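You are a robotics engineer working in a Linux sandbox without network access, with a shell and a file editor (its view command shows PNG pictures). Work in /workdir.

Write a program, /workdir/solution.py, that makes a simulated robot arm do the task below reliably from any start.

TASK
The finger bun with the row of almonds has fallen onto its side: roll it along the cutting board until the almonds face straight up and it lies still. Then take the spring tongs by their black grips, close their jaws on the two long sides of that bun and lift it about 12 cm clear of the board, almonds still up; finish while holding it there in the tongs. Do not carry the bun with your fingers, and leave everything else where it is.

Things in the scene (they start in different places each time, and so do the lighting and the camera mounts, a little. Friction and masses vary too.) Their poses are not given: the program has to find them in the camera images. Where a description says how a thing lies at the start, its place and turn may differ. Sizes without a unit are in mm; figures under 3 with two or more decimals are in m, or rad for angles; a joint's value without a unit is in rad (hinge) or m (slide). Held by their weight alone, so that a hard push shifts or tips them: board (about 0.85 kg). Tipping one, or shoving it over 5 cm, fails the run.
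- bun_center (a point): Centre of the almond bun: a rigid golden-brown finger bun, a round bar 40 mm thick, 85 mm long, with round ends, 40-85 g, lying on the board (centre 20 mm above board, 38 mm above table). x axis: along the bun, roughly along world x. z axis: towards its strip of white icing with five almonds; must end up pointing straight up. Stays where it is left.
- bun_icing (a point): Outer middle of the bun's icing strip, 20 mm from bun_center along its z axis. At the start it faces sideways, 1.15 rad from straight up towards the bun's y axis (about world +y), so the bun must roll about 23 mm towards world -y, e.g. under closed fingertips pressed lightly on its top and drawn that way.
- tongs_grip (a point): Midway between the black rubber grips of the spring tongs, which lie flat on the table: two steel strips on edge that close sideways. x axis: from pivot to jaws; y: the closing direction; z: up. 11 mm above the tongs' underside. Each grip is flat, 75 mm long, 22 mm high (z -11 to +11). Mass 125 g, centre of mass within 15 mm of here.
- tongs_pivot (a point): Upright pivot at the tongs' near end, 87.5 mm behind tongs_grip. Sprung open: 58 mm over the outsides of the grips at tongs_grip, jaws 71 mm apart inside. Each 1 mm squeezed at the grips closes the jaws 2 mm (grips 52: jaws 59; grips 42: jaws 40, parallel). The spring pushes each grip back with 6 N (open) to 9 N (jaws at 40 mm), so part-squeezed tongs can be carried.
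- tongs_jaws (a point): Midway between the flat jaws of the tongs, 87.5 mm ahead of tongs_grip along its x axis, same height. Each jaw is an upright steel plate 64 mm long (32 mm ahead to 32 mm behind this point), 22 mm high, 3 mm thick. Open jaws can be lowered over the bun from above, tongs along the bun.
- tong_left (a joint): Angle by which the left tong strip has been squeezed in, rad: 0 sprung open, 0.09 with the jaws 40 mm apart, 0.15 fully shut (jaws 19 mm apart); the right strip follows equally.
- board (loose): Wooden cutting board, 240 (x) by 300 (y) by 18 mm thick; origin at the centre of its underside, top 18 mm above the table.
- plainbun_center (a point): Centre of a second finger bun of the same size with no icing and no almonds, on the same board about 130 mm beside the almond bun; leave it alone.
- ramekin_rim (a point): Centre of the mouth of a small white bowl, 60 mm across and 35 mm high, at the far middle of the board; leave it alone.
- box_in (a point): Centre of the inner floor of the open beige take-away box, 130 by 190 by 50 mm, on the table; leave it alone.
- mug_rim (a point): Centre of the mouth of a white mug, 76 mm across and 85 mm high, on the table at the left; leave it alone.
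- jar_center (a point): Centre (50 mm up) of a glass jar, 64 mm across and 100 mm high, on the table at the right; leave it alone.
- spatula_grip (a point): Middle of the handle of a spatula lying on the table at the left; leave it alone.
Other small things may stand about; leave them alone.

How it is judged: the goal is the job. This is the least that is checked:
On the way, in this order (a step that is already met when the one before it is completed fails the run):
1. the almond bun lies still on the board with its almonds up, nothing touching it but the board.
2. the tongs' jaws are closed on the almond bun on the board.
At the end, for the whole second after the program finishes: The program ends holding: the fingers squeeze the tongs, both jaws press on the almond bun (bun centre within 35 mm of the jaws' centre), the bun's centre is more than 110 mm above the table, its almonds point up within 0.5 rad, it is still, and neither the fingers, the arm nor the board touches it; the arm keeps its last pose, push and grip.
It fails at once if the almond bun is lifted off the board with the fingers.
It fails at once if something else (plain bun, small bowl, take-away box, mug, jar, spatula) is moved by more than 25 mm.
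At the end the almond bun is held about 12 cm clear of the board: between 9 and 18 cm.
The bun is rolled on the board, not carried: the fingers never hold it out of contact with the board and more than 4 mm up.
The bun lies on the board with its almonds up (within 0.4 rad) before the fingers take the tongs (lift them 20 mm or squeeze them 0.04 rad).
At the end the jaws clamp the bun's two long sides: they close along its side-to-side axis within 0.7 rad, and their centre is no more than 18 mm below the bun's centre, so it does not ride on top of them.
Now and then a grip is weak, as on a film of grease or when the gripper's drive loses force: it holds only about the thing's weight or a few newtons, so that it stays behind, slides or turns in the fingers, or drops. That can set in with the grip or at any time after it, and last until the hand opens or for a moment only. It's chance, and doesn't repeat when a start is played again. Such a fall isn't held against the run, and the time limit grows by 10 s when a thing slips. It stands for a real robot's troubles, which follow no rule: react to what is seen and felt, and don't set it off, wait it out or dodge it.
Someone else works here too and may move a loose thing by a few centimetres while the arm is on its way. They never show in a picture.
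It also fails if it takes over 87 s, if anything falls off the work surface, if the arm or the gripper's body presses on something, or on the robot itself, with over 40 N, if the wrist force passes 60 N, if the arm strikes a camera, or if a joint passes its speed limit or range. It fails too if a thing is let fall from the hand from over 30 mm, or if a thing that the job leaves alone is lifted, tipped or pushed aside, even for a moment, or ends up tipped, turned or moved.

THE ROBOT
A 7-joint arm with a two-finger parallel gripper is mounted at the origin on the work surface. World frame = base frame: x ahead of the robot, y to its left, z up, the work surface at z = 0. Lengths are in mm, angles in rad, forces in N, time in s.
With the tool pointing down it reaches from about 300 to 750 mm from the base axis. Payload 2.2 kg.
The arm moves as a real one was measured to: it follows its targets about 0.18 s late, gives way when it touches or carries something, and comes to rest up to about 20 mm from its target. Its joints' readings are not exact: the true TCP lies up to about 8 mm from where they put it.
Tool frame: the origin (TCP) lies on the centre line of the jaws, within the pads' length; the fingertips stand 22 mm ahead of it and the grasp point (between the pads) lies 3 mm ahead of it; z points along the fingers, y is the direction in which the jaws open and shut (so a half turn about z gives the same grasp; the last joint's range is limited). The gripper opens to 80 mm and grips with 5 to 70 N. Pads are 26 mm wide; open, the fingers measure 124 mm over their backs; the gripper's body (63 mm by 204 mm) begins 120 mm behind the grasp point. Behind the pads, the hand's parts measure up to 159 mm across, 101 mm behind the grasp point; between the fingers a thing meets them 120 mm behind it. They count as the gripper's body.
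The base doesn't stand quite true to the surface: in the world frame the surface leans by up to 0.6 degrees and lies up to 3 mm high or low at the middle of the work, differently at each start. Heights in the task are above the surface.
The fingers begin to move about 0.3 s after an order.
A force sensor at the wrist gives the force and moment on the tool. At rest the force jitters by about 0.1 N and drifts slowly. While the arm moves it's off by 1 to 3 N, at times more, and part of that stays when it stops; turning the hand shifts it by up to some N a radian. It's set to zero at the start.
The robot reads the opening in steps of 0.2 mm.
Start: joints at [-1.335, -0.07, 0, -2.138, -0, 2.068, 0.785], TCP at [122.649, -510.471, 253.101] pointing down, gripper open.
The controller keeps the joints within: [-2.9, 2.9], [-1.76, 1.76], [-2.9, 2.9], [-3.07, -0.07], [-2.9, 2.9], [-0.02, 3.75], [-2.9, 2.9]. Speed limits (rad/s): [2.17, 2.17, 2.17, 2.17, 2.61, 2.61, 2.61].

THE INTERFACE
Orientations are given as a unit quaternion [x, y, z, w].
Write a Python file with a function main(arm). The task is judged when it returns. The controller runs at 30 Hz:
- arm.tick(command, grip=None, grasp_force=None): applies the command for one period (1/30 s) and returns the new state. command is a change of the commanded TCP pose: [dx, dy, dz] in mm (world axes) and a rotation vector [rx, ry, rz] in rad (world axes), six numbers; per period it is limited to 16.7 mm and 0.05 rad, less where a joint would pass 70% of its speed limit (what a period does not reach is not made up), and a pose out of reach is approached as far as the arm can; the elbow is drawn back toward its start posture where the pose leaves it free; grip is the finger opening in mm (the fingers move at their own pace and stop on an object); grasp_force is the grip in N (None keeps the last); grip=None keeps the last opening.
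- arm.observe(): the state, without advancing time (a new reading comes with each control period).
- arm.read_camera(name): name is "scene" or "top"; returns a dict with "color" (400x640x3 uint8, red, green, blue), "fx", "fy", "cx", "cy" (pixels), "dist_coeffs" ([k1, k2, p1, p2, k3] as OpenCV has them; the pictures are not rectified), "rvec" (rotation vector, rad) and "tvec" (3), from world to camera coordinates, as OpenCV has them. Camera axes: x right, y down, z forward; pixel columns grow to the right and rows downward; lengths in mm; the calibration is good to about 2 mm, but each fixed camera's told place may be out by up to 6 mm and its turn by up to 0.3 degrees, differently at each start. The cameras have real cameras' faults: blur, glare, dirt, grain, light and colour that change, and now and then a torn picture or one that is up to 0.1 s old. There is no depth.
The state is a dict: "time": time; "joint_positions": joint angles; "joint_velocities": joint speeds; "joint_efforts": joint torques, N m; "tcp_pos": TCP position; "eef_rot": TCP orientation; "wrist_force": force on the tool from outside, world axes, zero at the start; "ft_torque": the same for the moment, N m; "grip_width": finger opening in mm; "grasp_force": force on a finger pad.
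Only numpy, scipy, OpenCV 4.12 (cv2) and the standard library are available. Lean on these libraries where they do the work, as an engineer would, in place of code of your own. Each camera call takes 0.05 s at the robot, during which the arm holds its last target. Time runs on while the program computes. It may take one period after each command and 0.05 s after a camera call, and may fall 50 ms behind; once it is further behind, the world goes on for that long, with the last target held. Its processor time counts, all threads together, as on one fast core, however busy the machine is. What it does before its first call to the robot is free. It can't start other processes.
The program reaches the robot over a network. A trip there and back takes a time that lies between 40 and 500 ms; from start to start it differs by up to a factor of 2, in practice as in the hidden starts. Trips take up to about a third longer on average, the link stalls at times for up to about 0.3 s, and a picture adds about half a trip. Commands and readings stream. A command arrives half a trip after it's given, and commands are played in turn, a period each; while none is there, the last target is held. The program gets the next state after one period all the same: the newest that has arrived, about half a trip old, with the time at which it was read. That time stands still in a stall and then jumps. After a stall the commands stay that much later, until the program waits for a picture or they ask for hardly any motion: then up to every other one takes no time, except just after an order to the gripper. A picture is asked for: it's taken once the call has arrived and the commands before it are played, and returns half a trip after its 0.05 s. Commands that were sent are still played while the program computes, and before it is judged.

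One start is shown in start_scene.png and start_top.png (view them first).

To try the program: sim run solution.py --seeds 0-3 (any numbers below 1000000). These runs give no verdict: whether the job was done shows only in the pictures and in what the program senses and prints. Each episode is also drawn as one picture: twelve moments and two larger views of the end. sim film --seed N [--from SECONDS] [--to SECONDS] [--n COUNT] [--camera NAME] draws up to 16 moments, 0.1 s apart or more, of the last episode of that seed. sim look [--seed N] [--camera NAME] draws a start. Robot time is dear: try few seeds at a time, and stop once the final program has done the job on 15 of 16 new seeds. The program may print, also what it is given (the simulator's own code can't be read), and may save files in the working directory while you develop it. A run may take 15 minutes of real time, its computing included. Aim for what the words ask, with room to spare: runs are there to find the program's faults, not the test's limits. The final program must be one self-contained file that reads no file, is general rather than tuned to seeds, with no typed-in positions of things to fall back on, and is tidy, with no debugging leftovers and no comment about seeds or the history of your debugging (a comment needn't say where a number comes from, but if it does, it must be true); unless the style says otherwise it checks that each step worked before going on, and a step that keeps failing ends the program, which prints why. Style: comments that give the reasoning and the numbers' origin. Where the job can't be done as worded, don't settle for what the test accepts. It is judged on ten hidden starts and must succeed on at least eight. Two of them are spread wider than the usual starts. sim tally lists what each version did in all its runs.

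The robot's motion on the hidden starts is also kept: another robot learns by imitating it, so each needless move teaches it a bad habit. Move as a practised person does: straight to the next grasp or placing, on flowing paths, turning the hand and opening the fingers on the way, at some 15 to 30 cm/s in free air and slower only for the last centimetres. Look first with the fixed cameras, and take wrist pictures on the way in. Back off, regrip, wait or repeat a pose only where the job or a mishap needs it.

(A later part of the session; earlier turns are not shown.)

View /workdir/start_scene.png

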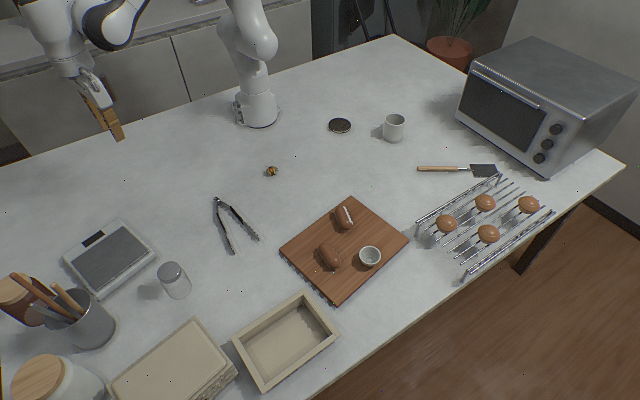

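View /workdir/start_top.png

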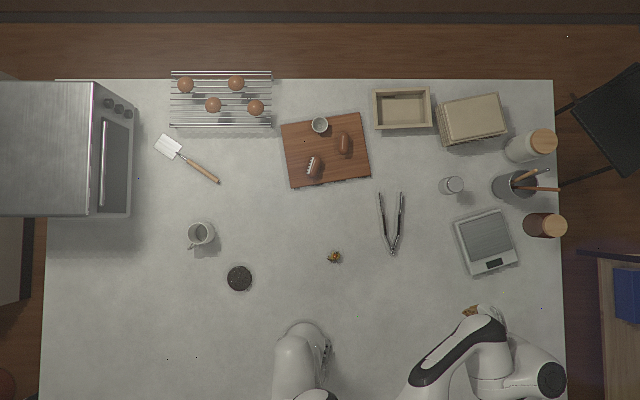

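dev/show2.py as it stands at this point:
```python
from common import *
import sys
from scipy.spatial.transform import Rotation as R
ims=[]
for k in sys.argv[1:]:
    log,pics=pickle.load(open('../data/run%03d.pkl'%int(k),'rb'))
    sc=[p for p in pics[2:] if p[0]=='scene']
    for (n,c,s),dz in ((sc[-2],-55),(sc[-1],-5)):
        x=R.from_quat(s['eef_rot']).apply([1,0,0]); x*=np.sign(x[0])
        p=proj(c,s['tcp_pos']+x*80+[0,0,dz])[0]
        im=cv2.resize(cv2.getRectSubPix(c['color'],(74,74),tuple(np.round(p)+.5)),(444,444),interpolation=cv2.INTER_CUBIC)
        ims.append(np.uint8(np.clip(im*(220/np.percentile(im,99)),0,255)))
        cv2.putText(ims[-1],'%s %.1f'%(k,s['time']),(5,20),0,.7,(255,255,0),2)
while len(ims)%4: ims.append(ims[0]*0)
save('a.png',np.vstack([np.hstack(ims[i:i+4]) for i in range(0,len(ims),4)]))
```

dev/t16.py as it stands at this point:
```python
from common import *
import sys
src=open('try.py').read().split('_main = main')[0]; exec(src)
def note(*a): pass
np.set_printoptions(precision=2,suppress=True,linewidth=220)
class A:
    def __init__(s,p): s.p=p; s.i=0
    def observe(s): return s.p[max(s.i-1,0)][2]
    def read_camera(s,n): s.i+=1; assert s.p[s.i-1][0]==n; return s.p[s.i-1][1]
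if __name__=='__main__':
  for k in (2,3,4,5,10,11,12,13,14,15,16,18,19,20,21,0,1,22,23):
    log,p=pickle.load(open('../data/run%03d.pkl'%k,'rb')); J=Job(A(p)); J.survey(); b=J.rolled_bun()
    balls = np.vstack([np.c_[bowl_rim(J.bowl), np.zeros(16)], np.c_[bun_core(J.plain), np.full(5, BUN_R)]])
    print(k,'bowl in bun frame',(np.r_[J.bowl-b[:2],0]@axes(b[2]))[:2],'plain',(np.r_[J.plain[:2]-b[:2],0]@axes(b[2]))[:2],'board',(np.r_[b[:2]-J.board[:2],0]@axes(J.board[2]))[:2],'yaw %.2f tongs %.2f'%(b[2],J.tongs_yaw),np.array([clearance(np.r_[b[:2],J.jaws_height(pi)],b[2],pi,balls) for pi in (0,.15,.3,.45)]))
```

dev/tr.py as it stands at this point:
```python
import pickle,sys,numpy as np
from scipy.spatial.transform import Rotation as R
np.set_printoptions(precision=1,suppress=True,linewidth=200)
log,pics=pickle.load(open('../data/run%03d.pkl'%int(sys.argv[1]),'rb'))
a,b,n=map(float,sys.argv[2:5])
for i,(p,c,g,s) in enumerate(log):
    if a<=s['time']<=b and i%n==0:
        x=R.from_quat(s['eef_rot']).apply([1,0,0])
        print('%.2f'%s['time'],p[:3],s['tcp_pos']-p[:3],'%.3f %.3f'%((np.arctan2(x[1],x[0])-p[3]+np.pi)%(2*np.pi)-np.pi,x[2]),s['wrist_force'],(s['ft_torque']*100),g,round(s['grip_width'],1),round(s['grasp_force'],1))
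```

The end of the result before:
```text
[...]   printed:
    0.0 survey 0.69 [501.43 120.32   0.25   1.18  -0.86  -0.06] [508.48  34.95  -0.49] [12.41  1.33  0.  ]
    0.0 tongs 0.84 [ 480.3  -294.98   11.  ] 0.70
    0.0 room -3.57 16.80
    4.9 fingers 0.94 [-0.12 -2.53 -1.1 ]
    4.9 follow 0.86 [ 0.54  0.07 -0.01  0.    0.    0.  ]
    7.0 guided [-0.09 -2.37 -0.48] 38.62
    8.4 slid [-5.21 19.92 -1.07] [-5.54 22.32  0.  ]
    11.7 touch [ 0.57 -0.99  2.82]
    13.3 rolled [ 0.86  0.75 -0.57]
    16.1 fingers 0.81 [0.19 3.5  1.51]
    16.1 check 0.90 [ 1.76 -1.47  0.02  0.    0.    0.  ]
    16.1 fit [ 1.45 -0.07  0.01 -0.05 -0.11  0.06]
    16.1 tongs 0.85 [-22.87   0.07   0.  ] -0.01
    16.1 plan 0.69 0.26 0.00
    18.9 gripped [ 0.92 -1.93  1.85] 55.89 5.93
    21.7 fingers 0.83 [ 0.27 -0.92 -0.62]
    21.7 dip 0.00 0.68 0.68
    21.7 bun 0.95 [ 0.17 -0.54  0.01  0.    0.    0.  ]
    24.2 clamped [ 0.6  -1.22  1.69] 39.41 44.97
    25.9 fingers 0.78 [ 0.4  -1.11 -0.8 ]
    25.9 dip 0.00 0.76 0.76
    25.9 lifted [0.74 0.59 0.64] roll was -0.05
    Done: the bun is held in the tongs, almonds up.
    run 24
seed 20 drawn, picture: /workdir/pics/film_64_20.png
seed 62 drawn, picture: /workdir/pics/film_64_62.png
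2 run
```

```bash
cd /workdir/dev; python3 show2.py 24 25; cp ../pics/a.png ../pics/b.png; python3 tr.py 25 6.4 9.6 3; cd ..; sim film --seed 20 --from 5.5 --to 14 --n 12; sim tally | tail -3
```

View /workdir/pics/b.png

```text
6.47 [571.    7.5  49. ] [ 0.2 -1.2  9. ] 0.001 0.001 [-1.8 -3.7  0.1] [-8.6  8.9 -3.6] 57.0 57.0 0.0
6.57 [571.    7.5  49. ] [ 0.4 -1.7  4.6] 0.001 0.001 [-1.9 -4.  -0.6] [-8.6 10.6 -5.6] 30.0 57.0 0.0
6.66 [571.    7.5  49. ] [ 0.4 -1.8  1.4] 0.001 0.001 [-1.8 -3.  -0.2] [-10.   10.4  -2.2] 30.0 57.0 0.0
6.76 [571.    7.5  49. ] [ 0.2 -1.7 -0.3] 0.002 -0.001 [-1.7 -2.7 -0.1] [-7.6 10.2 -3.9] 30.0 57.0 0.0
6.87 [571.    7.5  49. ] [ 0.1 -1.7 -0.5] 0.002 -0.001 [-2.1 -3.1 -0.1] [-5.9 12.2 -5.4] 30.0 57.0 0.0
6.96 [571.    7.5  49. ] [ 0.1 -1.9 -0.6] 0.002 -0.001 [-2.2 -3.2  0.4] [-6.4  9.2 -3.7] 30.0 56.8 0.0
7.07 [571.    7.5  49. ] [-0.  -2.5 -0.7] 0.002 -0.002 [-2.1 -3.3  0.2] [-6.6 10.5 -2.7] 30.0 49.3 0.0
7.17 [571.    7.5  49. ] [-0.1 -2.5 -0.9] 0.000 -0.003 [-2.1 -3.4  0.1] [-16.   10.9  -6.3] 30.0 39.6 0.5
7.27 [571.    7.5  49. ] [-0.1 -2.4 -0.9] -0.001 -0.003 [-2.  -3.3  0.5] [-13.3   7.3  -3.6] 30.0 38.5 6.0
7.37 [570.6   8.8  48.8] [ 0.3 -3.7 -0.7] -0.002 -0.003 [-2.  -3.3  0.7] [-8.9  6.6 -6.3] 30.0 38.5 6.0
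7.47 [569.3  13.2  48.2] [ 1.6 -8.  -0.2] -0.002 -0.003 [-1.8 -3.2  0.5] [-7.9  4.  -5.3] 30.0 38.5 6.0
7.57 [567.5  18.8  47.5] [  3.3 -13.7   0.6] -0.002 -0.003 [-2.1 -3.4  0.4] [-13.6   4.1  -3.8] 30.0 38.5 6.0
7.66 [565.8  24.4  46.7] [  5.  -18.8   1.4] -0.002 -0.003 [-1.9 -3.8  0.5] [-20.3  10.9  -4.9] 30.0 38.5 6.0
7.77 [564.6  28.4  46.2] [  6.1 -19.9   1.8] 0.001 -0.003 [-2.2 -3.3  1.1] [-22.   11.3  -5.6] 30.0 38.5 6.0
7.87 [564.3  29.4  46.1] [  6.3 -15.9   1.9] 0.005 -0.001 [-1.5 -3.2  1. ] [-25.8   6.6  -5.2] 30.0 38.5 6.0
7.97 [564.3  29.5  46. ] [ 5.4 -9.5  1.9] 0.007 0.001 [-2.1 -3.1  1.5] [-20.5   7.5  -3.6] 57.0 38.5 6.0
8.06 [564.3  29.5  46. ] [ 4.2 -4.4  1.9] 0.007 0.001 [-1.8 -2.4  1.3] [-15.4   7.8  -4.1] 57.0 38.5 6.0
8.17 [564.3  29.5  46. ] [ 3.1 -1.2  1.8] 0.007 0.001 [-1.3 -2.7  1.4] [-13.    7.1  -2.8] 57.0 38.5 6.0
8.26 [564.3  29.5  46. ] [ 2.8 -0.8  1.8] 0.006 0.002 [-1.9 -2.7  1.2] [ 0.7  2.4 -3.5] 57.0 38.5 6.0
8.37 [564.3  29.5  46. ] [ 2.8 -1.1  1.8] 0.004 0.002 [-1.6 -2.8  1.5] [ 6.1  9.9 -2.1] 57.0 38.9 3.6
8.47 [564.3  29.5  46. ] [ 2.4 -1.7  1.5] 0.002 0.001 [-1.8 -3.3  0.1] [-5.   9.4 -5. ] 57.0 46.2 0.0
8.57 [564.3  29.5  46. ] [ 1.6 -2.2  0.9] -0.000 -0.001 [-2.  -3.2 -0.4] [-9.5  9.1 -4.3] 57.0 54.8 0.0
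8.67 [564.3  29.5  46.2] [ 1.1 -2.3  0.4] -0.003 -0.001 [-1.9 -3.2 -0. ] [-8.6  9.8 -3.1] 57.0 56.7 0.0
8.77 [564.3  29.5  48.3] [ 1.  -2.  -1.8] -0.004 -0.001 [-1.9 -3.4 -0.1] [-5.6  9.7 -4. ] 57.0 57.0 0.0
8.85 [564.3  29.5  55.3] [ 1.  -1.8 -8.9] -0.004 -0.002 [-2.2 -3.2  0.3] [-6.7 10.6 -3.9] 57.0 57.0 0.0
8.95 [564.3  29.5  67.9] [  0.9  -1.7 -21.5] -0.002 -0.002 [-2.  -3.4  0.1] [-6.5  9.9 -4.7] 57.0 57.0 0.0
9.07 [564.3  29.5  83.3] [  1.1  -1.8 -36.6] -0.001 -0.001 [-1.9 -3.1 -0.5] [-6.  11.5 -2.9] 57.0 57.0 0.0
9.17 [564.3  29.5  98.2] [  1.9  -2.  -47.9] 0.009 0.001 [-2.1 -3.1 -1.2] [-5.6  8.6 -4.5] 57.0 57.0 0.0
9.26 [564.2  29.7 108.9] [  1.4  -2.4 -51. ] 0.050 0.000 [-2.3 -2.8 -1.6] [-8.2 11.2 -6.7] 57.0 57.0 0.0
9.36 [564.1  30.1 113.9] [  0.4  -2.9 -42.5] 0.134 -0.001 [-1.5 -3.2 -0. ] [-8.9 10.5 -4.3] 57.0 57.0 0.0
9.47 [563.9  30.6 115. ] [ -0.3  -3.4 -25.4] 0.245 -0.001 [-2.  -3.   0.9] [-6.1 14.5 -2.4] 57.0 57.0 0.0
9.57 [563.8  31.2 115. ] [ -0.   -4.2 -10. ] 0.339 0.002 [-1.9 -3.5  1.3] [-6.7 12.9  1.5] 0.0 57.0 0.0
picture: /workdir/pics/part_1_20.png
version 11, dev/f_weak.py: 1 runs, on seeds 21; peak wrist force 6 N, highest fall 34 mm, largest shift of a thing to be left alone 0 mm
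version 12, dev/try.py: 2 runs, on seeds 20,62; peak wrist force 6 N, highest fall 0 mm, largest shift of a thing to be left alone 0 mm
The program as it stands hasn't run.
```

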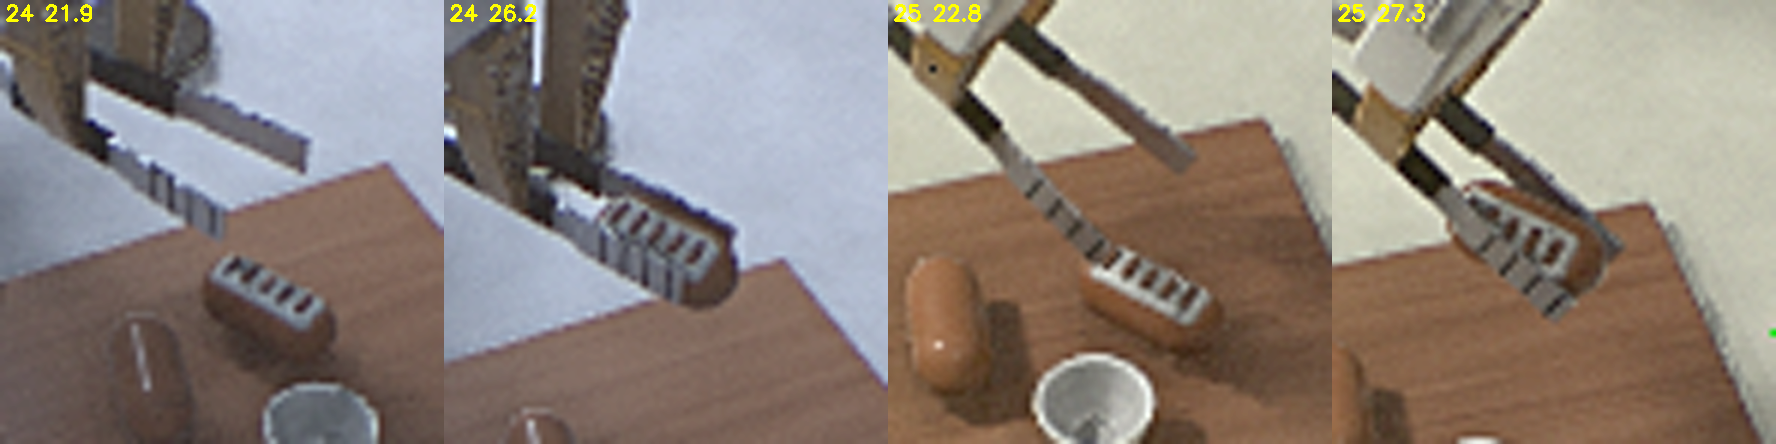

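```bash
cd /workdir/dev; cat > t24.py <<'E'
from t16 import *
import t16,sys
class Rp:
    def __init__(s,log,p): s.log,s.p,s.i,s.j=log,p,0,0; s.st=p[0][2]
ims=[]
for k in map(int,sys.argv[1:]):
    log,p=pickle.load(open('../data/run%03d.pkl'%k,'rb')); J=Job(A(p)); J.survey(); b0=J.bun.copy()
    sc=[x for x in p[2:] if x[0]=='scene']; hov,fin=sc[-2],sc[-1]
    ti=[i for i,x in enumerate(p) if x[0]=='top' and x[2]['time']<hov[2]['time']][-1]
    top=Picture(p[ti][1]); top.eye+=J.gap; J.hand.state=p[ti+1][2]; J.survey_board(top,Picture(p[ti+1][1]),[0.]); b=J.bun
    cl=[x for x in log if x[2]==30 and x[3]['grasp_force']>35 and x[3]['time']>hov[2]['time']][0]; err=cl[3]['tcp_pos']-cl[0][:3]; cl=cl[3]
    # touch
    tch=[x[3] for x in log if x[2]==0 and x[3]['grip_width']<3]; tz=None
    res=[];seens=[]
    for n,f,st in (hov,fin):
        pic=Picture(f); Rm=Rotation.from_quat(st['eef_rot']).as_matrix(); yaw=np.arctan2(Rm[1,0],Rm[0,0]); pit=-np.arcsin(Rm[2,0])
        if np.cos(yaw)<0: yaw+=np.pi; pit=-pit
        op=.06 if st['grip_width']>50 else 0.; g=st['tcp_pos']+Rm[:,2]*14.5; seen=np.zeros(3)
        for it in range(2): s,seen=find_fingers(pic,J.empty,st,seen,*tongs_solids(g+seen,yaw,pit,op))
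        sol=sum(tongs_solids(g+seen,yaw,pit,op),[]); J.hand.state=st; J.seen_at=seen
        d=st['tcp_pos']-cl['tcp_pos'] if op==0 else np.zeros(3)
        near=min(sol[-2:],key=lambda j:np.linalg.norm(j.mean(0)-pic.eye)); us=J.clear_view(pic)*pic.clear_of([near],1)
        q=np.r_[b[:2]+d[:2],b[2],0,b[4:]]
        for r in (20,6): s,q=search_bun(pic,us,q,spread(.1,.05),r,BUN_Z+d[2],margin=0)
        res.append(np.r_[q[:2]-d[:2],0]); seens.append(seen)
        pix=np.round(pic.project(np.r_[q[:2],BUN_Z+d[2]+(25 if op else 0)]-20*axes(yaw)[:,0])); im=crop(pic.rgb,pix,27); im=cv2.resize(np.uint8(np.clip(im*230/np.percentile(im,98),0,255)),None,fx=8,fy=8,interpolation=cv2.INTER_CUBIC)
        for x in sol[:2]+sol[-2:]: cv2.polylines(im,[cv2.convexHull(np.int32((pic.project(x)-pix+27.5)*8))],True,(0,255,0))
        cv2.putText(im,str(k),(5,20),0,.7,(255,255,0),2); ims.append(im)
    ray=(np.r_[b[:2],38]-pic.eye); ray/=-ray[2]
    print(k,'roll %.2f'%b[3],'icing shift',((res[1]-res[0])@axes(b[2]))[:2],'hand err',err@axes(b[2]),'ray',(ray@axes(b[2]))[:2],'seen',seens[0],seens[1]-seens[0])
while len(ims)%4: ims.append(ims[0]*0)
save('a.png',np.vstack([np.hstack(ims[i:i+4]) for i in range(0,len(ims),4)]))
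E
python3 t24.py 18 19 21 23 16 17 24 25; python3 t24.py 20 >&2;python3 t24.py 18 19 20 23 16 17 24 25 >/dev/null
```

View /workdir/pics/a.png

```text
18 roll -0.06 icing shift [ 1.25 -1.94] hand err [-1.17 -1.23 -1.22] ray [-0.64  0.46] seen [2.38 5.03 0.93] [ 0.17 -1.15 -0.7 ]
19 roll -0.02 icing shift [ 0.7 -1.4] hand err [ 0.72 -1.4  -0.9 ] ray [-0.91  0.03] seen [-1.44 -3.81 -0.84] [-0.41  1.39  1.02]
21 roll -0.19 icing shift [ 1.96 -8.48] hand err [ 0.25 -1.33 -0.36] ray [-0.69  0.7 ] seen [-0.23 -1.8  -0.85] [ 0.38 -1.54 -1.14]
23 roll -0.09 icing shift [ 0.75 -3.85] hand err [ 1.54 -1.79 -1.57] ray [-0.93  0.42] seen [-4.77 -1.36  2.62] [ 0.3   0.13 -0.14]
16 roll -0.03 icing shift [  2.53 -11.26] hand err [ 0.02 -1.13  0.93] ray [-0.54  0.77] seen [ 3.32 -2.9  -3.65] [ 0.44  0.37 -0.13]
17 roll -0.08 icing shift [ 4.07 -8.53] hand err [-1.37 -1.28  0.13] ray [-0.69  0.63] seen [-6.45 -5.73  1.89] [ 0.33  0.31 -0.09]
24 roll -0.11 icing shift [-20.88  26.24] hand err [ 0.27 -1.33  1.69] ray [-0.56  0.83] seen [ 0.8  -1.45 -1.24] [ 0.27 -0.35 -0.35]
25 roll -0.08 icing shift [ 2.92 27.31] hand err [-0.63 -2.55 -1.59] ray [-0.46  0.7 ] seen [-8.7  -3.78  3.97] [ 3.55  0.31 -2.26]
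20 roll -0.12 icing shift [ 1.82 -9.41] hand err [-0.87 -0.81  0.44] ray [-0.43  0.85] seen [-2.98  2.4   3.35] [-0.03 -0.09 -0.03]
```

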